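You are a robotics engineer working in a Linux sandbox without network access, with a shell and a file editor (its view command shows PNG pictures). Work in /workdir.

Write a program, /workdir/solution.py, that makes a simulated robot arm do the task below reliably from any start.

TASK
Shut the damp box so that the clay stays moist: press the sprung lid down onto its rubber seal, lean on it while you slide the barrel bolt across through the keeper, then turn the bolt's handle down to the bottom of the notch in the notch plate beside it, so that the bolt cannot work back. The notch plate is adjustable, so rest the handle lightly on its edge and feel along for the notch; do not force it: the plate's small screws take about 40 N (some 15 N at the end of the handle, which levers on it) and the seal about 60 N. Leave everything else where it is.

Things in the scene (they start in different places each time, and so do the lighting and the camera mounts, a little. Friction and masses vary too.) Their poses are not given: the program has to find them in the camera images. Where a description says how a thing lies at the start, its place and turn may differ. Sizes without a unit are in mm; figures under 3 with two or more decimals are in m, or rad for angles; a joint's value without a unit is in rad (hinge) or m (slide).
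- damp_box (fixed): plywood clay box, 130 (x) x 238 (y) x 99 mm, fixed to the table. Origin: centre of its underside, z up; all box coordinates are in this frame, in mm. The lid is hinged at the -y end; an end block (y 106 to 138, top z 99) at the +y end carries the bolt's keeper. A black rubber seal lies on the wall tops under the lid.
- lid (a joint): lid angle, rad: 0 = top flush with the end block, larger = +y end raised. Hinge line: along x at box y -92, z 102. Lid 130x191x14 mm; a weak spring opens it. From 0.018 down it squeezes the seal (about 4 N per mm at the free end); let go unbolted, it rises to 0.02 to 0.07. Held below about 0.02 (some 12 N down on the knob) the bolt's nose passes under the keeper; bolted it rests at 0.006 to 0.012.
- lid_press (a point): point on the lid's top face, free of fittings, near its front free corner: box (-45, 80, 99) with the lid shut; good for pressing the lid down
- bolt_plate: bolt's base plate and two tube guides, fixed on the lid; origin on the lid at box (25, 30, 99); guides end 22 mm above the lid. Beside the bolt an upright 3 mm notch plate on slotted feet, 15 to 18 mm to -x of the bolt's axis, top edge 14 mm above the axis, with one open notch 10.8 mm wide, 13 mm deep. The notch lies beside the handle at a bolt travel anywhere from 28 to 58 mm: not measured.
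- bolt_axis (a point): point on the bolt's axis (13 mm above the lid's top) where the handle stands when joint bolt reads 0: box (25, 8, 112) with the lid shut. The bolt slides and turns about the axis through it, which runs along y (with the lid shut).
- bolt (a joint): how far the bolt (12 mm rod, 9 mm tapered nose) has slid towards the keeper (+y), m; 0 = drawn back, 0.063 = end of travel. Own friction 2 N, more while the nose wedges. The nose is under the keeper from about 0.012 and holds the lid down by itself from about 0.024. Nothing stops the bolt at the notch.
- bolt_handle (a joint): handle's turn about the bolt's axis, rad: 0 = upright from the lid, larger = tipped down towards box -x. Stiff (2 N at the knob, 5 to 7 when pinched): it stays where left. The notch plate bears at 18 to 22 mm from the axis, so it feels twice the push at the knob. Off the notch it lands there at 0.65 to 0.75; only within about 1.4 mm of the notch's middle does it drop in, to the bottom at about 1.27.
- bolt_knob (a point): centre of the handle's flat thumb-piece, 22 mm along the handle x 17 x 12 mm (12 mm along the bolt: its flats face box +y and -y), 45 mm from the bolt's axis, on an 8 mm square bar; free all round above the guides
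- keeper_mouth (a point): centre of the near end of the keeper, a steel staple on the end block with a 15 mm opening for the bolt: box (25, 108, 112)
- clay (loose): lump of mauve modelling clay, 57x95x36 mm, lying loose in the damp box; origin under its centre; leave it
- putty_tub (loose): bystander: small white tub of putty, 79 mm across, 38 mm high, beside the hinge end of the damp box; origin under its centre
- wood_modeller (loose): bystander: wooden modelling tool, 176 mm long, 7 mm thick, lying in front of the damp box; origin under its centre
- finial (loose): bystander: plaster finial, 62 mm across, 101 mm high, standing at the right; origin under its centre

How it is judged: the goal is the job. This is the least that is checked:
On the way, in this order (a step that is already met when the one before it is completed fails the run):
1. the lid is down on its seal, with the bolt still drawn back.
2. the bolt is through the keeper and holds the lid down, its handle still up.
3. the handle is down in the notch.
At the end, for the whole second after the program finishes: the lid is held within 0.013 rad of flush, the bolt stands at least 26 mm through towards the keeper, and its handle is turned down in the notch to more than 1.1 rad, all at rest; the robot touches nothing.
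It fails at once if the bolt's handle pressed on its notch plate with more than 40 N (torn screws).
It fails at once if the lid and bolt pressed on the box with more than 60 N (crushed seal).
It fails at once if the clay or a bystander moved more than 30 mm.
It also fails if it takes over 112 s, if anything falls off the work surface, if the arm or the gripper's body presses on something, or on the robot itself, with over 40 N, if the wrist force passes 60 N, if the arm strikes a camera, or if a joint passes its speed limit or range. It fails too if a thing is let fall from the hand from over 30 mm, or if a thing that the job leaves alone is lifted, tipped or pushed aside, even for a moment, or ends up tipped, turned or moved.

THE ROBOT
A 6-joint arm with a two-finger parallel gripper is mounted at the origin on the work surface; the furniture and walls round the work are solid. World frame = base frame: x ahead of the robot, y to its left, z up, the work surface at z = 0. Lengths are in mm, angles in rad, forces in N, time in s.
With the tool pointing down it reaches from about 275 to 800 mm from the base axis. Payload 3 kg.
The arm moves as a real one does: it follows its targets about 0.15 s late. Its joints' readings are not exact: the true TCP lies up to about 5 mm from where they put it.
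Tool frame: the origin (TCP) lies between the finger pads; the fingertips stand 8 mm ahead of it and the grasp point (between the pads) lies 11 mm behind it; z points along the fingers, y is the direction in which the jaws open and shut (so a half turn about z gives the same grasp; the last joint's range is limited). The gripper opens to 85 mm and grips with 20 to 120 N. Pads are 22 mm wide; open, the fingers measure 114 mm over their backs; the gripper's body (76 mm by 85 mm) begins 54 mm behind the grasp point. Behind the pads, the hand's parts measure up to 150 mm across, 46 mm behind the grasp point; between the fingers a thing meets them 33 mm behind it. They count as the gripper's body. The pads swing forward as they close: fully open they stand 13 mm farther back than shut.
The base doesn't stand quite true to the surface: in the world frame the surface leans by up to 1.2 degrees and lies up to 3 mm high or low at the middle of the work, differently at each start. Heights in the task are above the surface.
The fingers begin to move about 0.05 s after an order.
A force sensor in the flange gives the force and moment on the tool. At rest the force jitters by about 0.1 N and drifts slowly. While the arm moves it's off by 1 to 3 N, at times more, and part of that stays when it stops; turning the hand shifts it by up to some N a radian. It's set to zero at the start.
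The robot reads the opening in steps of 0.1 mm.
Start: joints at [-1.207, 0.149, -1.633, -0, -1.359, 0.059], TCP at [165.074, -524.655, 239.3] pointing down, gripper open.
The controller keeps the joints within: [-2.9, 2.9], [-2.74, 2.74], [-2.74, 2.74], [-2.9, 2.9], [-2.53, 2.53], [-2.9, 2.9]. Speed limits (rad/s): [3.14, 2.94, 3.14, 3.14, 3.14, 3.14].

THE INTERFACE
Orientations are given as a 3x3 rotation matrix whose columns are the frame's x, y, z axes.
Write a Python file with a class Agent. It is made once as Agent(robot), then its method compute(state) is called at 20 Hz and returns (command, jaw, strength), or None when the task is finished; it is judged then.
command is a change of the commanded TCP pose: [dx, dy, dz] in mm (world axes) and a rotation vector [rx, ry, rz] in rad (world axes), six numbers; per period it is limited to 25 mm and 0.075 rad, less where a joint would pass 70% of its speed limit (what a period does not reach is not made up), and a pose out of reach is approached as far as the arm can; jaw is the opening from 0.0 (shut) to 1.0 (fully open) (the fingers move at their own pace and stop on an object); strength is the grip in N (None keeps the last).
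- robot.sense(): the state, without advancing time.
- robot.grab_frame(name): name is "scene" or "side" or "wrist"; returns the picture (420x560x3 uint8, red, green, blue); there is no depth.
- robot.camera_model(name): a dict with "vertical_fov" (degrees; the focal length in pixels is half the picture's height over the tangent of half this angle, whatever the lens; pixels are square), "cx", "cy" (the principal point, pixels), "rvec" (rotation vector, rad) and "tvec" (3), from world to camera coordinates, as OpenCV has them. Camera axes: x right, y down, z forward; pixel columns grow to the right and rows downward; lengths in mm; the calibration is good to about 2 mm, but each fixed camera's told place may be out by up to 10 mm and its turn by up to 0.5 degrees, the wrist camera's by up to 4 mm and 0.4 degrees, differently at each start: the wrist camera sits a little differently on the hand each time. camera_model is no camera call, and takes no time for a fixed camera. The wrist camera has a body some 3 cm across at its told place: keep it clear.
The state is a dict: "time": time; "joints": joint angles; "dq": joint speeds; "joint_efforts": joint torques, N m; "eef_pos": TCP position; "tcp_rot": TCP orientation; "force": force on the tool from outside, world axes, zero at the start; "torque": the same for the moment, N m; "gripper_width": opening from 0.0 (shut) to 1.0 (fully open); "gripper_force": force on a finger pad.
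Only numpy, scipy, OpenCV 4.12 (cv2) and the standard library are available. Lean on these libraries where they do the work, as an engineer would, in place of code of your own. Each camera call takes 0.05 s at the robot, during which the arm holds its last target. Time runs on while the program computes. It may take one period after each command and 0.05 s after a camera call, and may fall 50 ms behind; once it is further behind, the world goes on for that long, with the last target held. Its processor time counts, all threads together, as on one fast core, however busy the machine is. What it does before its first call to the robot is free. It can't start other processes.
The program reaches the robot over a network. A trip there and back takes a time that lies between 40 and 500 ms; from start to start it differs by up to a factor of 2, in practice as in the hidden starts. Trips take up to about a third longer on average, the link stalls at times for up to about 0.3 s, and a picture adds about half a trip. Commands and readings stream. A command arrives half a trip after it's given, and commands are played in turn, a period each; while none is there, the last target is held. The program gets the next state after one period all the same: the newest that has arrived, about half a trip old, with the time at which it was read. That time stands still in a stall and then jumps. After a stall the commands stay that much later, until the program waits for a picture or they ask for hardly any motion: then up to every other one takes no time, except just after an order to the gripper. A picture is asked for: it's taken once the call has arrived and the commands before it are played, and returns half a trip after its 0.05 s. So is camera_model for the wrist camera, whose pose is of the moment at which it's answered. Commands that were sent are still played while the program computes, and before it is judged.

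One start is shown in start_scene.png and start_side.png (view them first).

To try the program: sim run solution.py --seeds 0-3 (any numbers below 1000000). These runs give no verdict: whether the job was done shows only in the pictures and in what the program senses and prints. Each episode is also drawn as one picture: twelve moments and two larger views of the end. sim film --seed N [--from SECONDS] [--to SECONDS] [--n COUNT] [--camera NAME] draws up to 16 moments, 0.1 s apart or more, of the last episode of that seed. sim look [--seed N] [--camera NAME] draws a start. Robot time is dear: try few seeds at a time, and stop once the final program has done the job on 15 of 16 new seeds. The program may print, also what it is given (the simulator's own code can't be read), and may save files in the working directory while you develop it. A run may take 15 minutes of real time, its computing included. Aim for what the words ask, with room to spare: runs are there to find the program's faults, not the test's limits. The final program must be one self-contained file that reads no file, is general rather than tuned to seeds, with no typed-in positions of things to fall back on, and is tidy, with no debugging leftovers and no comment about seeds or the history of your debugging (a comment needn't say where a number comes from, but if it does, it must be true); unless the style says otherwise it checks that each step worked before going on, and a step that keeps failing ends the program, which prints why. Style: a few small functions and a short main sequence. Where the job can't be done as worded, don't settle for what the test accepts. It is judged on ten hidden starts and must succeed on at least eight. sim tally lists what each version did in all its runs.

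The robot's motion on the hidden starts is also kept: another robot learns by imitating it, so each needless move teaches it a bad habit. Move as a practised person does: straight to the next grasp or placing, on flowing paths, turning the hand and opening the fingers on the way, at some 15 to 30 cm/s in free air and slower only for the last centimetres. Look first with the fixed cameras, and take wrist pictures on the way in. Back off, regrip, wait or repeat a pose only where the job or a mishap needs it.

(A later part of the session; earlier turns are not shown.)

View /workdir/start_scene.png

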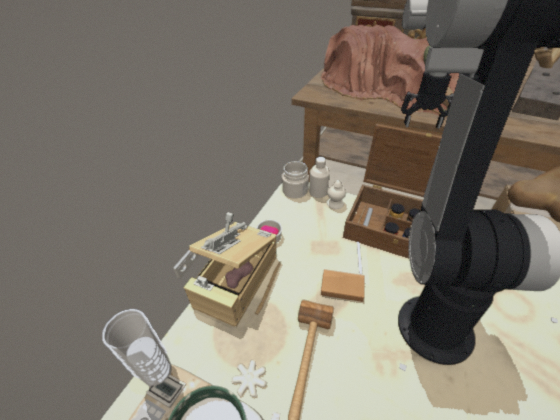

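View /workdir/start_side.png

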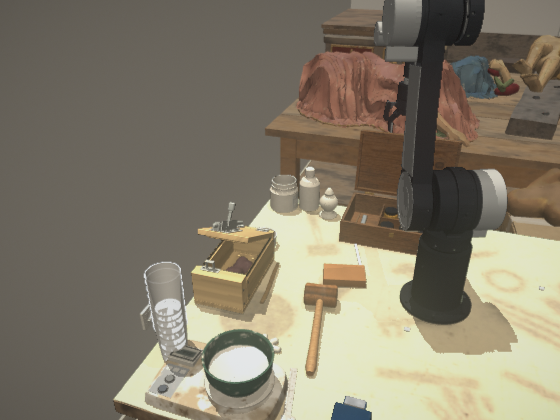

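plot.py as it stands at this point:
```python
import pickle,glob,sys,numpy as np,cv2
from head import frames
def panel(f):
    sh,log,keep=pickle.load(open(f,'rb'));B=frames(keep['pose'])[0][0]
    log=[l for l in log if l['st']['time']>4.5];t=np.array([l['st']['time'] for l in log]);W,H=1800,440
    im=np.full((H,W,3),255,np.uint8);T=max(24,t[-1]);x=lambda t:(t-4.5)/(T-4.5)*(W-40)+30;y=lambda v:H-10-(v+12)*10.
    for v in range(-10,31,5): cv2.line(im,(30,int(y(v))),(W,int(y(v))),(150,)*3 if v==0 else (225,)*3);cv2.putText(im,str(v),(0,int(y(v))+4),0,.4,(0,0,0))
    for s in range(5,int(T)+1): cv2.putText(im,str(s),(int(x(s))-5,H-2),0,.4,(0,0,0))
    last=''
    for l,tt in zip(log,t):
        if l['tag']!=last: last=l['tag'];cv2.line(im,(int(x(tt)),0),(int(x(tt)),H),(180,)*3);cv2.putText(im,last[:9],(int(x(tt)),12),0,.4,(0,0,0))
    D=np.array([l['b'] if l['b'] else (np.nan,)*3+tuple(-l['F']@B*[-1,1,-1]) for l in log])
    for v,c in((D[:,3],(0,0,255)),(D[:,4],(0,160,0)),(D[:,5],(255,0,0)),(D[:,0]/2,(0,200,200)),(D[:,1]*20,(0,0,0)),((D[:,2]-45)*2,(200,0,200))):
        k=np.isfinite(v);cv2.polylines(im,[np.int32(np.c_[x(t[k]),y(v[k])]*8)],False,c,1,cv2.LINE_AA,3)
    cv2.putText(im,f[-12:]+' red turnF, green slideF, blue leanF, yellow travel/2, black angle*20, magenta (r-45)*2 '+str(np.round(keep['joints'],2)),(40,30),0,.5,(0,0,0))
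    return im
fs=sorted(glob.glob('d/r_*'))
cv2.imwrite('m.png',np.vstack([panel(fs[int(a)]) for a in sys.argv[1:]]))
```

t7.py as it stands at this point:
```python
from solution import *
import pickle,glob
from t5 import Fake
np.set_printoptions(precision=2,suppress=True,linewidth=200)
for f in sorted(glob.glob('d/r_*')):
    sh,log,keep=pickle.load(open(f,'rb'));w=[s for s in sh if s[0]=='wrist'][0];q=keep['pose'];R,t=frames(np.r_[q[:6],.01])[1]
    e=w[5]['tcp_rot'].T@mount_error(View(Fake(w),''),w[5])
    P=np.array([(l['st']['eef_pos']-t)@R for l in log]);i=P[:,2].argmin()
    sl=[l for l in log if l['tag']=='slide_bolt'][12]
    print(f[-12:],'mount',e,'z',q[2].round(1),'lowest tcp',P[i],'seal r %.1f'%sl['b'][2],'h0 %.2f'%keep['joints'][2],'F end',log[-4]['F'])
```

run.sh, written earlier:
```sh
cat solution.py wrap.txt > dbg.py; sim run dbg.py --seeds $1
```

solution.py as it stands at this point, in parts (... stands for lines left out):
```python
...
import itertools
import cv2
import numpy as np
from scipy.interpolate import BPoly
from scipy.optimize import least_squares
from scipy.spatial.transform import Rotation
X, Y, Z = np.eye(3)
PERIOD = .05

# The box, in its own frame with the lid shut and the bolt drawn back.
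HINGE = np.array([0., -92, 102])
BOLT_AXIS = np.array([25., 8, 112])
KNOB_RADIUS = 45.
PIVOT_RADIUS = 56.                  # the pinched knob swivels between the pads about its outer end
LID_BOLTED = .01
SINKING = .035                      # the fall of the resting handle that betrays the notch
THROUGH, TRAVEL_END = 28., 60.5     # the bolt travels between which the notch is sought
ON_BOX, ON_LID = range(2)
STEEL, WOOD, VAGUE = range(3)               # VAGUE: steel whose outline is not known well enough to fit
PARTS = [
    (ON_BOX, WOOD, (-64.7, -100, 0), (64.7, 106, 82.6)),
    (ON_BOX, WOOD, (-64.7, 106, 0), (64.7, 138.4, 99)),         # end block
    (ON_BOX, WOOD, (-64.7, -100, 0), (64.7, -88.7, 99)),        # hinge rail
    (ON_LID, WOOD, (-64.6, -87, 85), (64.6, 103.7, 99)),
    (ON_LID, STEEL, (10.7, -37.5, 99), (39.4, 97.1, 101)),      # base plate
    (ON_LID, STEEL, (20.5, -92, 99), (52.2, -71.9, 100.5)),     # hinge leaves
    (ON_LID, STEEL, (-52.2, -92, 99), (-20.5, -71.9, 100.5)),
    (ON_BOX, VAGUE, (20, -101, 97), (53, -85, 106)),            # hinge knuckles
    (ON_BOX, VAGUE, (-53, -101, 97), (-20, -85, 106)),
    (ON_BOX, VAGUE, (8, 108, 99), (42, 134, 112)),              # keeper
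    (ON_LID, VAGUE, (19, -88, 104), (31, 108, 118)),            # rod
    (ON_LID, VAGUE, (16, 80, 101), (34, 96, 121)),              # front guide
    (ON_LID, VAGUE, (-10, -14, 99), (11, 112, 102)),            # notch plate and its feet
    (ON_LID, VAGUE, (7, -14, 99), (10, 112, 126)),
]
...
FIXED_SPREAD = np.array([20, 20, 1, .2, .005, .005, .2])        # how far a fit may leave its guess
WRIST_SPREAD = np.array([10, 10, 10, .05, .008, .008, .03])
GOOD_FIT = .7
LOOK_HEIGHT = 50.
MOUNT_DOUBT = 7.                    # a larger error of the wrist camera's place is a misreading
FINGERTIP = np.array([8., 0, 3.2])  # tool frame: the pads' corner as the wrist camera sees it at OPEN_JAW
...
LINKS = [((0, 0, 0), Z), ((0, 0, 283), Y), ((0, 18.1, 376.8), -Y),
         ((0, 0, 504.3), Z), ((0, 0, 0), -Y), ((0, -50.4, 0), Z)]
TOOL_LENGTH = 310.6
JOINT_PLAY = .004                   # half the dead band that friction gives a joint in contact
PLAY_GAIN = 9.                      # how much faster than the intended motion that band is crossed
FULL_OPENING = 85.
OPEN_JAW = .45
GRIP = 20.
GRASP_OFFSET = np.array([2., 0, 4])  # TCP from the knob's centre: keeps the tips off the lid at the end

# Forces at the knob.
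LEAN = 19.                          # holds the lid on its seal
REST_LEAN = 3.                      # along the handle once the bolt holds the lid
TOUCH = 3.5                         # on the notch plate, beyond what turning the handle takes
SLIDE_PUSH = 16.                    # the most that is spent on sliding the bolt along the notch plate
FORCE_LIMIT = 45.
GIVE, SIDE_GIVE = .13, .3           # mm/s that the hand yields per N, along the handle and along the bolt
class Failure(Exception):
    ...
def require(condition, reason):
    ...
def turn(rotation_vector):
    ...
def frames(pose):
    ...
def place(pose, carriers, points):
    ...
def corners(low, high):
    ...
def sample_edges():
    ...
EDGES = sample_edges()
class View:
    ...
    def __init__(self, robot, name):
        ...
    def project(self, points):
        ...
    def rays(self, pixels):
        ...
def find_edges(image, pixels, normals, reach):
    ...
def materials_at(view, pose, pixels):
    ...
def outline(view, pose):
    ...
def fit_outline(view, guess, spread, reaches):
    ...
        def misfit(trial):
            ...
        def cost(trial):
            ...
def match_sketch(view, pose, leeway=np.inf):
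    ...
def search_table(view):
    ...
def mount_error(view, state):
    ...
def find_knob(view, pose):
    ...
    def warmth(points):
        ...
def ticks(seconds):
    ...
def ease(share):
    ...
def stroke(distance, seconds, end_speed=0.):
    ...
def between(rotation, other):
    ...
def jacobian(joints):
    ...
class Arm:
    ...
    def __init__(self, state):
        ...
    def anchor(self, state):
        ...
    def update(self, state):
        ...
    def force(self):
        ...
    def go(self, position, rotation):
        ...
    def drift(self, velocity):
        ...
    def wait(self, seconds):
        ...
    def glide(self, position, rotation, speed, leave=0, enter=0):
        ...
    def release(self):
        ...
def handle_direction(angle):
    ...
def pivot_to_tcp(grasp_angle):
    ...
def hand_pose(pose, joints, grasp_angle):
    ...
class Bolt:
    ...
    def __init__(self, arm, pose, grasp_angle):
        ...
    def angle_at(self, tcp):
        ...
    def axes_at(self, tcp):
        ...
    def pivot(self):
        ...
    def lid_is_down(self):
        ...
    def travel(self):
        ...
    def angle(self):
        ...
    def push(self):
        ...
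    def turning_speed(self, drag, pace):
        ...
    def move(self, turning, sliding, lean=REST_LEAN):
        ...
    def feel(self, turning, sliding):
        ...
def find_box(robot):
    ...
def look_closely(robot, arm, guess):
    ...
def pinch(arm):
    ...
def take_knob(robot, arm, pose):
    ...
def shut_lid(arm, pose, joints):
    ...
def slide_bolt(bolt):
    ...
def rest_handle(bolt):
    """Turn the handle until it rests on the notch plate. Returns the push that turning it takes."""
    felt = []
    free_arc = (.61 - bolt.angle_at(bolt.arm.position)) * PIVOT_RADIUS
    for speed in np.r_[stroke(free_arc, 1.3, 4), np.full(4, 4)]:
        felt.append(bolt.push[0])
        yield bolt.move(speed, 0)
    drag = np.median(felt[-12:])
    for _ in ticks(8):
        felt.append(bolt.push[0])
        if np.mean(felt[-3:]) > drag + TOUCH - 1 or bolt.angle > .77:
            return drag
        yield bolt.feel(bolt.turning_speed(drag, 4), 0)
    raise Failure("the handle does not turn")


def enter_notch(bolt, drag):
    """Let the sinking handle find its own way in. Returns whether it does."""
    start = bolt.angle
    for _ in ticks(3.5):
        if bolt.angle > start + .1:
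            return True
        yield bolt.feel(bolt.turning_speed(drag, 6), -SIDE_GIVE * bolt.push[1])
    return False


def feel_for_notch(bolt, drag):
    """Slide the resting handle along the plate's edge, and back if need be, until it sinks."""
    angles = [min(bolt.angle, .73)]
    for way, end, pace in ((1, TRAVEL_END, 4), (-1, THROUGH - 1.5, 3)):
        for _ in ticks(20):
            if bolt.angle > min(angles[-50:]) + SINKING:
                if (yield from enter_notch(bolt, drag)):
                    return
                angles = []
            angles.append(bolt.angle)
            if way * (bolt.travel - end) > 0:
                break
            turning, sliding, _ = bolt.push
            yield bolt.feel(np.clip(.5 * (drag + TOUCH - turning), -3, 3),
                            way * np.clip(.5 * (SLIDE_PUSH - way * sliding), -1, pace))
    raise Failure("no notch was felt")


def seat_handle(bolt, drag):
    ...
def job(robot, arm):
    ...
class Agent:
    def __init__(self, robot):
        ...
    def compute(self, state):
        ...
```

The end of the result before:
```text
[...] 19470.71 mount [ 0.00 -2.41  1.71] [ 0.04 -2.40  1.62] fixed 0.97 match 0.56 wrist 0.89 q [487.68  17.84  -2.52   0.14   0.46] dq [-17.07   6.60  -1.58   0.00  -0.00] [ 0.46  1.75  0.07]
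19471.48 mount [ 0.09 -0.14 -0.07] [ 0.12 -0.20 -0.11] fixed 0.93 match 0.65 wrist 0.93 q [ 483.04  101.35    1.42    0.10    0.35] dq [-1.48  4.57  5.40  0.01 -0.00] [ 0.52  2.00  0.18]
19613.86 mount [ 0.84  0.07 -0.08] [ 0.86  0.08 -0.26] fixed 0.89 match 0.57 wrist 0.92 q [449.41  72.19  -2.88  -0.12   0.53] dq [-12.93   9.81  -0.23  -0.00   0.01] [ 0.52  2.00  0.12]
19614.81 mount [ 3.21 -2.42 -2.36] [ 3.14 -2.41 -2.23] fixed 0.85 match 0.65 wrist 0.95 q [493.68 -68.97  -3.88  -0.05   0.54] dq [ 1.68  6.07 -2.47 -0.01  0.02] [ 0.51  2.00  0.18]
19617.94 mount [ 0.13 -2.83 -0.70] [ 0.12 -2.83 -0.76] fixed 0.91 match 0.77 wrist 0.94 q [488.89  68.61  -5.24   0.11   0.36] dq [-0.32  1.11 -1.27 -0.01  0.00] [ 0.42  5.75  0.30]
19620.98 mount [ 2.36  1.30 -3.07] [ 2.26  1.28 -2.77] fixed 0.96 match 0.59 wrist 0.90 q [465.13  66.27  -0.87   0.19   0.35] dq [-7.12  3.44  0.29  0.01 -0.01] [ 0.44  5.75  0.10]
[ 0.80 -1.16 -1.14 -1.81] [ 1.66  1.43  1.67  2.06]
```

```bash
cd /workdir; python3 - <<'E'
s=open('solution.py').read()
s=s.replace("PIVOT_RADIUS = 56. ","PIVOT_RADIUS = 58. ").replace("np.array([2., 0, 4])","np.array([3.5, 0, 3])")
s=s.replace("bolt.angle > .77:","bolt.angle > EDGE_AT_MOST + SINKING:").replace("min(bolt.angle, .73)","min(bolt.angle, EDGE_AT_MOST)").replace("free_arc = (.61 -","free_arc = (ABOVE_EDGE -")
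s=s.replace("SINKING = .035 ","ABOVE_EDGE, EDGE_AT_MOST = .61, .75  # handle angles between which it lands on the notch plate\nSINKING = .035 ")
s=s.replace('''    start = bolt.angle
    for _ in ticks(3.5):
        if bolt.angle > start + .1:
            return True
''','''    angles = []
    for _ in ticks(5):
        angles.append(bolt.angle)
        if bolt.angle > angles[0] + .1:
            return True
        if len(angles) > 30 and bolt.angle < angles[-30] + .01:
            break
''')
open('solution.py','w').write(s)
E
sed -i 's/\[::2\])-11/[::2])-13/' wrap.txt; cat solution.py; sh run.sh 12-15; python3 plot.py -4 -3 -2 -1; python3 endstate.py -4 -3 -2 -1; python3 t7.py | tail -4
```

View /workdir/m.png

View /workdir/e.png

```text
"""Shut the damp box: pinch the bolt's knob, swing the lid down by it, lean on the seal, slide the
bolt through the keeper, rest the handle on the notch plate, feel for the notch and turn it home.

Units: mm, rad, N, s. A pose of the box is a vector of seven numbers: its place (3), its yaw, its
lean about x and y, and the lid's angle. The steps are generators that yield one command a period.
"""
import itertools

import cv2
import numpy as np
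from scipy.interpolate import BPoly
from scipy.optimize import least_squares
from scipy.spatial.transform import Rotation

X, Y, Z = np.eye(3)
PERIOD = .05

# The box, in its own frame with the lid shut and the bolt drawn back.
HINGE = np.array([0., -92, 102])
BOLT_AXIS = np.array([25., 8, 112])
KNOB_RADIUS = 45.
PIVOT_RADIUS = 58.                  # the pinched knob swivels between the pads about its outer end
LID_BOLTED = .01
ABOVE_EDGE, EDGE_AT_MOST = .61, .75  # handle angles between which it lands on the notch plate
SINKING = .035                      # the fall of the resting handle that betrays the notch
THROUGH, TRAVEL_END = 28., 60.5     # the bolt travels between which the notch is sought
ON_BOX, ON_LID = range(2)
STEEL, WOOD, VAGUE = range(3)               # VAGUE: steel whose outline is not known well enough to fit
PARTS = [
    (ON_BOX, WOOD, (-64.7, -100, 0), (64.7, 106, 82.6)),
    (ON_BOX, WOOD, (-64.7, 106, 0), (64.7, 138.4, 99)),         # end block
    (ON_BOX, WOOD, (-64.7, -100, 0), (64.7, -88.7, 99)),        # hinge rail
    (ON_LID, WOOD, (-64.6, -87, 85), (64.6, 103.7, 99)),
    (ON_LID, STEEL, (10.7, -37.5, 99), (39.4, 97.1, 101)),      # base plate
    (ON_LID, STEEL, (20.5, -92, 99), (52.2, -71.9, 100.5)),     # hinge leaves
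    (ON_LID, STEEL, (-52.2, -92, 99), (-20.5, -71.9, 100.5)),
    (ON_BOX, VAGUE, (20, -101, 97), (53, -85, 106)),            # hinge knuckles
    (ON_BOX, VAGUE, (-53, -101, 97), (-20, -85, 106)),
    (ON_BOX, VAGUE, (8, 108, 99), (42, 134, 112)),              # keeper
    (ON_LID, VAGUE, (19, -88, 104), (31, 108, 118)),            # rod
    (ON_LID, VAGUE, (16, 80, 101), (34, 96, 121)),              # front guide
    (ON_LID, VAGUE, (-10, -14, 99), (11, 112, 102)),            # notch plate and its feet
    (ON_LID, VAGUE, (7, -14, 99), (10, 112, 126)),
]

# Seeing.
FIXED_SPREAD = np.array([20, 20, 1, .2, .005, .005, .2])        # how far a fit may leave its guess
WRIST_SPREAD = np.array([10, 10, 10, .05, .008, .008, .03])
GOOD_FIT = .7
LOOK_HEIGHT = 50.
MOUNT_DOUBT = 7.                    # a larger error of the wrist camera's place is a misreading
FINGERTIP = np.array([8., 0, 3.2])  # tool frame: the pads' corner as the wrist camera sees it at OPEN_JAW

# The arm: each joint's offset from the one before, and its axis.
LINKS = [((0, 0, 0), Z), ((0, 0, 283), Y), ((0, 18.1, 376.8), -Y),
         ((0, 0, 504.3), Z), ((0, 0, 0), -Y), ((0, -50.4, 0), Z)]
TOOL_LENGTH = 310.6
JOINT_PLAY = .004                   # half the dead band that friction gives a joint in contact
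PLAY_GAIN = 9.                      # how much faster than the intended motion that band is crossed
FULL_OPENING = 85.
OPEN_JAW = .45
GRIP = 20.
GRASP_OFFSET = np.array([3.5, 0, 3])  # TCP from the knob's centre: keeps the tips off the lid at the end

# Forces at the knob.
LEAN = 19.                          # holds the lid on its seal
REST_LEAN = 3.                      # along the handle once the bolt holds the lid
TOUCH = 3.5                         # on the notch plate, beyond what turning the handle takes
SLIDE_PUSH = 16.                    # the most that is spent on sliding the bolt along the notch plate
FORCE_LIMIT = 45.
GIVE, SIDE_GIVE = .13, .3           # mm/s that the hand yields per N, along the handle and along the bolt


class Failure(Exception):
    """A step did not work."""


def require(condition, reason):
    if not condition:
        raise Failure(reason)


def turn(rotation_vector):
    return Rotation.from_rotvec(rotation_vector).as_matrix()


def frames(pose):
    """Rotation and shift that carry the parts on the box and on the lid into the world."""
    box = turn(Z * pose[3]) @ turn([pose[4], pose[5], 0])
    lid = box @ turn(X * pose[6])
    return (box, pose[:3]), (lid, pose[:3] + (box - lid) @ HINGE)


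def place(pose, carriers, points):
    rotations, shifts = map(np.array, zip(*frames(pose)))
    return np.einsum("nij,nj->ni", rotations[carriers], points) + shifts[carriers]


# ---------------------------------------------------------------- seeing

def corners(low, high):
    return np.array(list(itertools.product(*zip(low, high))), float)


def sample_edges():
    """Points along the parts' edges: what carries each, where it is and which way its edge runs."""
    rows = []
    for carrier, material, low, high in PARTS:
        for a, b in itertools.combinations(corners(low, high), 2):
            if material != VAGUE and np.count_nonzero(b - a) == 1:
                length = np.linalg.norm(b - a)
                count = int(length / 4)
                rows += [(carrier, *(a + (b - a) * (i + .5) / count), *(b - a) / length) for i in range(count)]
    rows = np.array(rows)
    return rows[:, 0].astype(int), rows[:, 1:4], rows[:, 4:]


EDGES = sample_edges()


class View:
    """A picture and its camera. Warmth, log(red / blue), is high on plywood and blind to shadows."""

    def __init__(self, robot, name):
        picture = robot.grab_frame(name)
        model = robot.camera_model(name)
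        self.focal = len(picture) / 2 / np.tan(np.radians(model["vertical_fov"]) / 2)
        self.centre = np.array([model["cx"], model["cy"]])
        self.rotation = turn(model["rvec"])
        self.eye = -self.rotation.T @ model["tvec"]
        log = np.log(picture.astype(np.float32) + 6)
        self.brightness = cv2.GaussianBlur(np.log(picture[..., 0] + np.float32(25)), (0, 0), .7)
        self.warmth = cv2.GaussianBlur(log[..., 0] - log[..., 2], (0, 0), .7)

    def project(self, points):
        seen = (points - self.eye) @ self.rotation.T
        return seen[..., :2] / seen[..., 2:] * self.focal + self.centre

    def rays(self, pixels):
        flat = (pixels - self.centre) / self.focal
        return np.concatenate([flat, np.ones_like(flat[..., :1])], -1) @ self.rotation


def find_edges(image, pixels, normals, reach):
    """Where the image rises most steeply along each normal, and whether it does so clearly."""
    offsets = np.arange(-reach - .5, reach + .6, .5)
    lines = np.float32(pixels[:, None] + normals[:, None] * offsets[:, None])
    values = cv2.remap(image, lines, None, cv2.INTER_LINEAR, borderMode=cv2.BORDER_REPLICATE)
    rise, offsets = np.maximum(values[:, 2:] - values[:, :-2], 0), offsets[1:-1]
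    peak = offsets[(rise * (1 - .5 * (offsets / reach) ** 2)).argmax(1)]
    weights = rise ** 2 * (abs(offsets - peak[:, None]) <= 1.5) + 1e-12
    return pixels + normals * (weights @ offsets / weights.sum(1))[:, None], rise.max(1) > .03


def materials_at(view, pose, pixels):
    """What the model shows at these pixels; the background counts as steel, being cooler than wood."""
    rays, carriers = view.rays(pixels), frames(pose)
    depth, shown = np.full(len(rays), np.inf), np.full(len(rays), STEEL)
    for carrier, material, low, high in PARTS:
        rotation, shift = carriers[carrier]
        ends = (np.array([low, high]) - (view.eye - shift) @ rotation)[:, None] / (rays @ rotation + 1e-12)
        near = ends.min(0).max(1)
        hit = (near < ends.max(0).min(1)) & (near < depth)
        depth[hit], shown[hit] = near[hit], material
    return shown


def outline(view, pose):
    """The edge points that have wood on one side only, with normals that point into the wood."""
    carriers, points, along = EDGES
    pixels = view.project(place(pose, carriers, points))
    normals = (view.project(place(pose, carriers, points + along)) - pixels)[:, ::-1] * [1, -1]
    normals /= np.linalg.norm(normals, axis=1, keepdims=True)
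    ahead, behind, far_ahead, far_behind = (
        materials_at(view, pose, pixels + normals * offset) for offset in (.1, -.1, 2.5, -2.5))
    keep = (ahead + behind == WOOD) & (ahead == far_ahead) & (behind == far_behind)
    return carriers[keep], points[keep], pixels[keep], (normals * (ahead - behind)[:, None])[keep]


def fit_outline(view, guess, spread, reaches):
    """Refine a pose on the picture's edges. Returns the share of the outline that fits, and the pose."""
    pose = guess
    for reach in reaches:
        carriers, points, pixels, normals = outline(view, pose)
        found, clear = find_edges(view.warmth, pixels, normals, reach)

        def misfit(trial):
            return ((view.project(place(trial, carriers, points)) - found) * normals).sum(1)

        def cost(trial):
            errors = misfit(trial)[clear]
            return np.r_[2 * errors / np.hypot(1, 4 * errors / reach), (trial - guess) / spread]

        pose = least_squares(cost, pose, x_scale=spread, max_nfev=6).x
    return np.mean(clear & (abs(misfit(pose)) < 1)), pose


def match_sketch(view, pose, leeway=np.inf):
    """Slide a sketch of the box over the picture. Returns the best likeness and the pose shifted there."""
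    carriers = frames(pose)
    hulls = [view.project(corners(low, high) @ carriers[on][0].T + carriers[on][1]) / 2 for on, _, low, high in PARTS]
    origin = np.floor(np.vstack(hulls).min(0)) - 5
    sketch = np.zeros(np.int32(np.vstack(hulls).max(0) - origin + 6)[::-1], np.float32)
    for hull, (_, material, _, _) in zip(hulls, PARTS):
        cv2.fillConvexPoly(sketch, cv2.convexHull(np.int32((hull - origin) * 8)), 1 if material == WOOD else -.3, shift=3)
    likeness = cv2.matchTemplate(cv2.pyrDown(view.warmth), sketch, cv2.TM_CCOEFF_NORMED)
    rows, columns = np.indices(likeness.shape)
    _, best, _, at = cv2.minMaxLoc(likeness, np.uint8(np.hypot(columns - origin[0], rows - origin[1]) < leeway / 2))
    middle = pose[:3] + 90 * Z
    ray = view.rays(view.project(middle) + 2 * (at - origin))
    return best, np.r_[view.eye + ray * (middle - view.eye)[2] / ray[2] - 90 * Z, pose[3:]]


def search_table(view):
    """Search a fixed camera's whole picture for the box, over its yaws and lid angles."""
    place_, yaw = np.array([500., 0, 0]), 0.    # mid-reach, only to give the first sketches their perspective
    for yaws, lids in ((np.linspace(-.8, .8, 9), (.25, .5)), (np.linspace(-.3, .3, 7), np.linspace(.1, .8, 6))):
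        trials = (match_sketch(view, np.r_[place_, yaw + more, 0, 0, lid]) for more in yaws for lid in lids)
        _, pose = max(trials, key=lambda trial: trial[0])
        place_, yaw = pose[:3], pose[3]
    return fit_outline(view, pose, FIXED_SPREAD, (6, 4, 3))


def mount_error(view, state):
    """How far the wrist camera is from its told place, judged by where it sees the black pads."""
    half = state["gripper_width"] * FULL_OPENING / 2
    points, normals = [], []
    for side in (-1, 1):
        corner = FINGERTIP + side * half * Y
        points += [corner - X * d for d in np.linspace(4, 14, 6)]
        points += [corner + side * Y * d for d in np.linspace(1, 2.5, 4)]
        normals += [(-side, 0.)] * 6 + [(0., -1)] * 4
    points, normals = np.array(points) @ state["tcp_rot"].T + state["eef_pos"], np.array(normals)
    error = np.zeros(3)
    for reach in (12, 12, 4, 2):
        found, clear = find_edges(view.brightness, view.project(points - error), normals, reach)
        error = least_squares(
            lambda trial: np.r_[((view.project(points - trial) - found) * normals).sum(1)[clear], trial / 10],
            error, loss="soft_l1", f_scale=.3).x
    return error if np.linalg.norm(error) < MOUNT_DOUBT else np.zeros(3)


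def find_knob(view, pose):
    """Bolt travel and handle angle at which the knob's end stands out best against the lid."""
    end = [(-7.3, y, 54.5) for y in (-3, -1.5, 0, 1.5, 3)]
    sides = [(x, y, 53) for x in (-5, -3.5, -2) for y in (-5.6, 5.6)]
    rim = np.array(end + sides)
    outward = np.array([-X] * len(end) + [np.sign(y) * Y for _, y, _ in sides])
    rotation, shift = frames(pose)[ON_LID]
    travels, angles = np.arange(-3, 14, .25), np.arange(-.15, .6, .01)

    def warmth(points):
        tipped = points @ turn(np.outer(angles, Y))
        world = (BOLT_AXIS + tipped + travels[:, None, None, None] * Y) @ rotation.T + shift
        pixels = np.float32(view.project(world)).reshape(-1, len(points), 2)
        return cv2.remap(view.warmth, pixels, None, cv2.INTER_LINEAR).mean(1).reshape(len(travels), -1)

    contrast = warmth(rim + outward) - warmth(rim - outward)
    i, j = np.unravel_index(contrast.argmax(), contrast.shape)
    return contrast[i, j], travels[i], angles[j]


# ---------------------------------------------------------------- moving

def ticks(seconds):
    """The share of a span of time that has passed after each of its periods."""
    count = max(1, round(seconds / PERIOD))
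    return np.arange(1, count + 1) / count


def ease(share):
    return share * share * (3 - 2 * share)


def stroke(distance, seconds, end_speed=0.):
    """Speeds, a period each, that cover a distance smoothly from rest."""
    share = ticks(seconds)
    return (distance / seconds - end_speed / 2) * 6 * share * (1 - share) + end_speed * share


def between(rotation, other):
    return Rotation.from_matrix(other @ rotation.T).as_rotvec()


def jacobian(joints):
    """TCP motion (mm, rad) per radian of each joint."""
    rotation, at, axes = np.eye(3), np.zeros(3), []
    for (offset, axis), angle in zip(LINKS, joints):
        at = at + rotation @ offset
        axes.append((rotation @ axis, at))
        rotation = rotation @ turn(axis * angle)
    tcp = at + rotation @ Z * TOOL_LENGTH
    return np.array([np.r_[np.cross(axis, tcp - origin), axis] for axis, origin in axes]).T


class Arm:
    """The newest state, the intended TCP pose, and the commands that carry the arm there."""

    def __init__(self, state):
        self.jaw, self.holding = OPEN_JAW, False
        self.play = np.zeros(6)         # where each joint stands in its dead band
        self.extra = np.zeros(6)        # what crossing dead bands has added to the commanded pose
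        self.stale = 0                  # periods without a new state
        self.anchor(state)

    def anchor(self, state):
        """At rest and touching nothing: plan on from the pose that is read, and zero the force."""
        self.state, self.zero = state, state["force"]
        self.position, self.rotation = state["eef_pos"], state["tcp_rot"]

    def update(self, state):
        self.stale = self.stale + 1 if state["time"] <= self.state["time"] else 0
        self.state = state

    @property
    def force(self):
        return self.state["force"] - self.zero

    def go(self, position, rotation):
        """One period's command. In contact a joint that reverses sticks until its target has crossed
        a dead band, so while the knob is held that band is crossed quickly."""
        motion = np.r_[position - self.position, between(self.rotation, rotation)]
        self.position, self.rotation = position, rotation
        per_joint = jacobian(self.state["joints"])
        play = np.clip(self.play + PLAY_GAIN * np.linalg.solve(per_joint, motion), -JOINT_PLAY, JOINT_PLAY)
        extra = per_joint @ (play - self.play) * self.holding
        self.play, self.extra = play, self.extra + extra
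        return motion + extra, self.jaw, GRIP

    def drift(self, velocity):
        require(np.linalg.norm(self.force) < FORCE_LIMIT, "the hand meets too much force")
        return self.go(self.position + velocity * PERIOD, self.rotation)

    def wait(self, seconds):
        for _ in ticks(seconds):
            yield self.go(self.position, self.rotation)

    def glide(self, position, rotation, speed, leave=0, enter=0):
        """Follow a smooth curve at a mean speed; it sets off along `leave` and comes in from `enter`."""
        start, twist = self.rotation, between(self.rotation, rotation)
        curve = BPoly(np.array([self.position, self.position + leave, position + enter, position])[:, None], [0, 1])
        u = np.linspace(0, 1, 100)
        lengths = np.r_[0, np.cumsum(np.linalg.norm(np.diff(curve(u), axis=0), axis=1))]
        for share in ease(ticks(max(lengths[-1] / speed, .3))):
            yield self.go(curve(np.interp(share * lengths[-1], lengths, u)), turn(twist * share) @ start)

    def release(self):
        """Take the strain out of the commanded pose, so that the hand does not jump, and let go."""
        self.position, self.rotation = self.position + self.extra[:3], turn(self.extra[3:]) @ self.rotation
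        self.holding, self.extra = False, np.zeros(6)
        yield self.go(self.state["eef_pos"], self.state["tcp_rot"])
        self.jaw = OPEN_JAW
        yield from self.wait(.25)


def handle_direction(angle):
    return turn(-angle * Y) @ Z


def pivot_to_tcp(grasp_angle):
    """From the knob's pivot to the TCP, in the lid's axes, for a handle taken at this angle."""
    return GRASP_OFFSET + (KNOB_RADIUS - PIVOT_RADIUS) * handle_direction(grasp_angle)


def hand_pose(pose, joints, grasp_angle):
    """TCP pose for these joints (lid, bolt, handle), with the fingers square to the lid."""
    lid, travel, angle = joints
    rotation, shift = frames(np.r_[pose[:6], lid])[ON_LID]
    tcp = BOLT_AXIS + travel * Y + PIVOT_RADIUS * handle_direction(angle) + pivot_to_tcp(grasp_angle)
    return rotation @ tcp + shift, rotation @ np.diag([1., -1, -1])


class Bolt:
    """The bolt on the shut lid, as felt through the hand that holds its knob."""

    def __init__(self, arm, pose, grasp_angle):
        self.arm = arm
        self.lid, shift = frames(np.r_[pose[:6], LID_BOLTED])[ON_LID]
        self.origin = self.lid @ (BOLT_AXIS + pivot_to_tcp(grasp_angle)) + shift

    def angle_at(self, tcp):
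        x, _, z = (tcp - self.origin) @ self.lid
        return np.arctan2(-x, z)

    def axes_at(self, tcp):
        """World directions that turn the handle down, slide the bolt in, and lean on the handle's end."""
        return self.lid @ turn(-self.angle_at(tcp) * Y) @ np.diag([-1., 1, -1])

    @property
    def pivot(self):
        return (self.arm.state["eef_pos"] - self.origin) @ self.lid

    @property
    def lid_is_down(self):
        return np.hypot(*self.pivot[::2]) < PIVOT_RADIUS + 4

    @property
    def travel(self):
        return self.pivot[1]

    @property
    def angle(self):
        return self.angle_at(self.arm.state["eef_pos"])

    @property
    def push(self):
        """The hand's push: turning, sliding, leaning."""
        return -self.arm.force @ self.axes_at(self.arm.state["eef_pos"])

    def turning_speed(self, drag, pace):
        """Full pace while the handle turns freely, fading to none as it comes to bear on something."""
        return np.clip(pace * (drag + TOUCH + 1 - self.push[0]) / 4, -2, pace)

    def move(self, turning, sliding, lean=REST_LEAN):
        """One period at these knob speeds, yielding along the handle to keep the lean."""
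        return self.arm.drift(self.axes_at(self.arm.position) @ [turning, sliding, GIVE * (lean - self.push[2])])

    def feel(self, turning, sliding):
        """Like move, but never blind: the hand stands still while the link stalls."""
        return self.move(turning, sliding) if self.arm.stale < 2 else self.arm.drift(np.zeros(3))


# ---------------------------------------------------------------- the job

def find_box(robot):
    for camera in ("scene", "side"):
        fit, pose = search_table(View(robot, camera))
        if fit > GOOD_FIT:
            return pose
    raise Failure("the fixed cameras do not show the box")


def look_closely(robot, arm, guess):
    """From a wrist picture: the box's pose, and its joints (lid, bolt, handle)."""
    view = View(robot, "wrist")
    arm.anchor(robot.sense())
    view.eye += mount_error(view, arm.state)
    fit, pose = fit_outline(view, match_sketch(view, guess, 60)[1], WRIST_SPREAD, (8, 5, 3, 2))
    require(fit > GOOD_FIT, "the wrist camera does not show the lid")
    contrast, travel, angle = find_knob(view, pose)
    require(contrast > .15, "the wrist camera does not show the knob")
    return pose, np.array([pose[6], travel, angle])


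def pinch(arm):
    arm.jaw = 0.
    for _ in ticks(2):
        yield from arm.wait(PERIOD)
        if arm.state["gripper_force"] > GRIP / 2:
            break
    require(9 < arm.state["gripper_width"] * FULL_OPENING < 15, "the knob is not between the pads")
    arm.holding = True


def take_knob(robot, arm, pose):
    """Rise over the clutter, look at the lid on the way in, and pinch the knob by its flats."""
    speed, rise = 200, 170
    for tries_left in (2, 1, 0):
        position, rotation = hand_pose(pose, (pose[6], 4, .15), .15)
        back = -rotation @ Z
        yield from arm.glide(position + LOOK_HEIGHT * back, rotation, speed, rise * Z, rise / 2 * back)
        yield from arm.wait(.2)
        try:
            pose, joints = look_closely(robot, arm, pose)
            yield from arm.glide(*hand_pose(pose, joints, joints[2]), 65, enter=20 * back)
            yield from pinch(arm)
            return pose, joints
        except Failure:
            if not tries_left:
                raise
            speed, rise = 80, 0
            yield from arm.release()


def shut_lid(arm, pose, joints):
    """Swing the lid down to its seal, with the bolt drawn back and the handle up; then lean on it."""
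    goal = np.array([.018, np.clip(joints[1], 4, 5.5), min(joints[2], .2)])
    for share in ease(ticks(.6 + 2 * joints[0])):
        require(np.linalg.norm(arm.force) < FORCE_LIMIT, "the lid will not swing down")
        yield arm.go(*hand_pose(pose, joints + (goal - joints) * share, joints[2]))
    bolt = Bolt(arm, pose, joints[2])
    for _ in ticks(6):
        if bolt.push[2] > LEAN - 3 and bolt.lid_is_down:
            return bolt
        yield bolt.move(0, 0, LEAN + 3) if bolt.lid_is_down else arm.drift(np.zeros(3))
    raise Failure("the lid does not come down on its seal")


def slide_bolt(bolt):
    """Slide the bolt through the keeper while leaning on the lid, and ease off once it is through."""
    for speed in stroke(THROUGH + .5 - bolt.travel, 1.5):
        yield bolt.move(0, speed, LEAN)
    for share in ticks(5):
        if bolt.travel > THROUGH - 1 and bolt.push[2] < LEAN - 5:
            require(bolt.lid_is_down, "the bolt does not hold the lid down")
            return
        caught_up = share > .08
        yield bolt.move(0, caught_up * np.clip(THROUGH - bolt.travel, -2, 3), 2 * REST_LEAN if bolt.travel > 24 else LEAN)
    raise Failure("the bolt does not go through the keeper")


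def rest_handle(bolt):
    """Turn the handle until it rests on the notch plate. Returns the push that turning it takes."""
    felt = []
    free_arc = (ABOVE_EDGE - bolt.angle_at(bolt.arm.position)) * PIVOT_RADIUS
    for speed in np.r_[stroke(free_arc, 1.3, 4), np.full(4, 4)]:
        felt.append(bolt.push[0])
        yield bolt.move(speed, 0)
    drag = np.median(felt[-12:])
    for _ in ticks(8):
        felt.append(bolt.push[0])
        if np.mean(felt[-3:]) > drag + TOUCH - 1 or bolt.angle > EDGE_AT_MOST + SINKING:
            return drag
        yield bolt.feel(bolt.turning_speed(drag, 4), 0)
    raise Failure("the handle does not turn")


def enter_notch(bolt, drag):
    """Let the sinking handle find its own way in. Returns whether it does."""
    angles = []
    for _ in ticks(5):
        angles.append(bolt.angle)
        if bolt.angle > angles[0] + .1:
            return True
        if len(angles) > 30 and bolt.angle < angles[-30] + .01:
            break
        yield bolt.feel(bolt.turning_speed(drag, 6), -SIDE_GIVE * bolt.push[1])
    return False


def feel_for_notch(bolt, drag):
    """Slide the resting handle along the plate's edge, and back if need be, until it sinks."""
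    angles = [min(bolt.angle, EDGE_AT_MOST)]
    for way, end, pace in ((1, TRAVEL_END, 4), (-1, THROUGH - 1.5, 3)):
        for _ in ticks(20):
            if bolt.angle > min(angles[-50:]) + SINKING:
                if (yield from enter_notch(bolt, drag)):
                    return
                angles = []
            angles.append(bolt.angle)
            if way * (bolt.travel - end) > 0:
                break
            turning, sliding, _ = bolt.push
            yield bolt.feel(np.clip(.5 * (drag + TOUCH - turning), -3, 3),
                            way * np.clip(.5 * (SLIDE_PUSH - way * sliding), -1, pace))
    raise Failure("no notch was felt")


def seat_handle(bolt, drag):
    """Turn the handle down, clear of the notch's sides, until it stops at the bottom."""
    felt = []
    for _ in ticks(12):
        felt.append(bolt.push[0])
        if bolt.angle > 1.2 and np.median(felt[-5:]) > drag + TOUCH - .5:
            return
        require(bolt.angle < 1.55, "the knob slips in the fingers")
        pace = np.interp(bolt.angle, (1.02, 1.2), (14, 4.5))
        yield bolt.feel(bolt.turning_speed(drag, pace), -SIDE_GIVE * bolt.push[1])
    raise Failure("the handle does not reach the bottom of the notch")


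def job(robot, arm):
    try:
        pose, joints = yield from take_knob(robot, arm, find_box(robot))
        bolt = yield from shut_lid(arm, pose, joints)
        yield from slide_bolt(bolt)
        drag = yield from rest_handle(bolt)
        yield from feel_for_notch(bolt, drag)
        yield from seat_handle(bolt, drag)
        print("The box is shut and bolted.")
    except Failure as failure:
        print("Stopped:", failure)
    if arm.jaw == 0:
        yield from arm.release()
        yield from arm.glide(arm.position - 60 * arm.rotation @ Z, arm.rotation, 100)
        yield from arm.wait(.2)


class Agent:
    def __init__(self, robot):
        self.arm = Arm(robot.sense())
        self.commands = job(robot, self.arm)

    def compute(self, state):
        self.arm.update(state)
        return next(self.commands, None)
seed 12: ran (31.35 s, 0.17 s of it while the program computed)
  peaks (forces smoothed over 0.04 s; joint_speed as a share of its limit): {'wrist_N': 26.97, 'joint_speed': 0.18}
  printed:
    The box is shut and bolted.
    /workdir/d/r_1799219747.66.pkl
seed 13: ran (26.54 s, 0.28 s of it while the program computed)
  peaks (forces smoothed over 0.04 s; joint_speed as a share of its limit): {'wrist_N': 18.19, 'joint_speed': 0.17}
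  printed:
    The box is shut and bolted.
    /workdir/d/r_1799219740.76.pkl
seed 14: ran (28.6 s, 0.27 s of it while the program computed)
  peaks (forces smoothed over 0.04 s; joint_speed as a share of its limit): {'wrist_N': 22.94, 'joint_speed': 0.18}
  printed:
    The box is shut and bolted.
    /workdir/d/r_1799219742.45.pkl
seed 15: ran (16.26 s, 0.28 s of it while the program computed)
  peaks (forces smoothed over 0.04 s; joint_speed as a share of its limit): {'wrist_N': 5.63, 'joint_speed': 0.17}
  printed:
    Stopped: the lid does not come down on its seal
    /workdir/d/r_1799219731.50.pkl
seed 12 drawn, picture: /workdir/pics/film_23_12.png
seed 13 drawn, picture: /workdir/pics/film_23_13.png
seed 14 drawn, picture: /workdir/pics/film_23_14.png
seed 15 drawn, picture: /workdir/pics/film_23_15.png
4 run
19731.50.pkl fit 0.80 [-1.032 -1.84   2.3   -0.007  0.002 -0.003  0.015] [ 0.113 46.   ] start [0.379 6.25  0.15 ]
19740.76.pkl fit 0.88 [ 0.477 -0.943  5.064  0.003 -0.007 -0.001  0.012] [ 0.484 46.25 ] start [0.357 5.75  0.3  ]
19742.45.pkl fit 0.90 [ 3.282 -0.174  4.535  0.001 -0.002 -0.006  0.011] [ 0.451 41.5  ] start [0.417 6.25  0.18 ]
19747.66.pkl fit 0.93 [ 3.62  -0.25   4.515 -0.001 -0.    -0.006  0.011] [ 0.554 56.25 ] start [0.467 6.75  0.29 ]
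19613.86.pkl mount [ 0.84  0.07 -0.08] z -3.7 lowest tcp [-29.98  44.7  116.06] seal r 44.9 h0 0.12 F end [0.33 0.21 0.34]
19614.81.pkl mount [ 3.21 -2.42 -2.36] z -4.6 lowest tcp [-30.6   51.43 113.96] seal r 44.5 h0 0.18 F end [-1.05  1.43  0.23]
19617.94.pkl mount [ 0.13 -2.83 -0.7 ] z -20.6 lowest tcp [-20.8   66.65 122.62] seal r 44.0 h0 0.30 F end [-0.79  0.77 -2.64]
19620.98.pkl mount [ 2.36  1.3  -3.07] z -1.6 lowest tcp [-27.56  65.67 112.61] seal r 43.9 h0 0.10 F end [ 0.82 -0.29 -1.87]
Traceback (most recent call last):
  File "/workdir/t7.py", line 9, in <module>
    sl=[l for l in log if l['tag']=='slide_bolt'][12]
       ~~~~~~~~~~~~~~~~~~~~~~~~~~~~~~~~~~~~~~~~~~^^^^
IndexError: list index out of range
```

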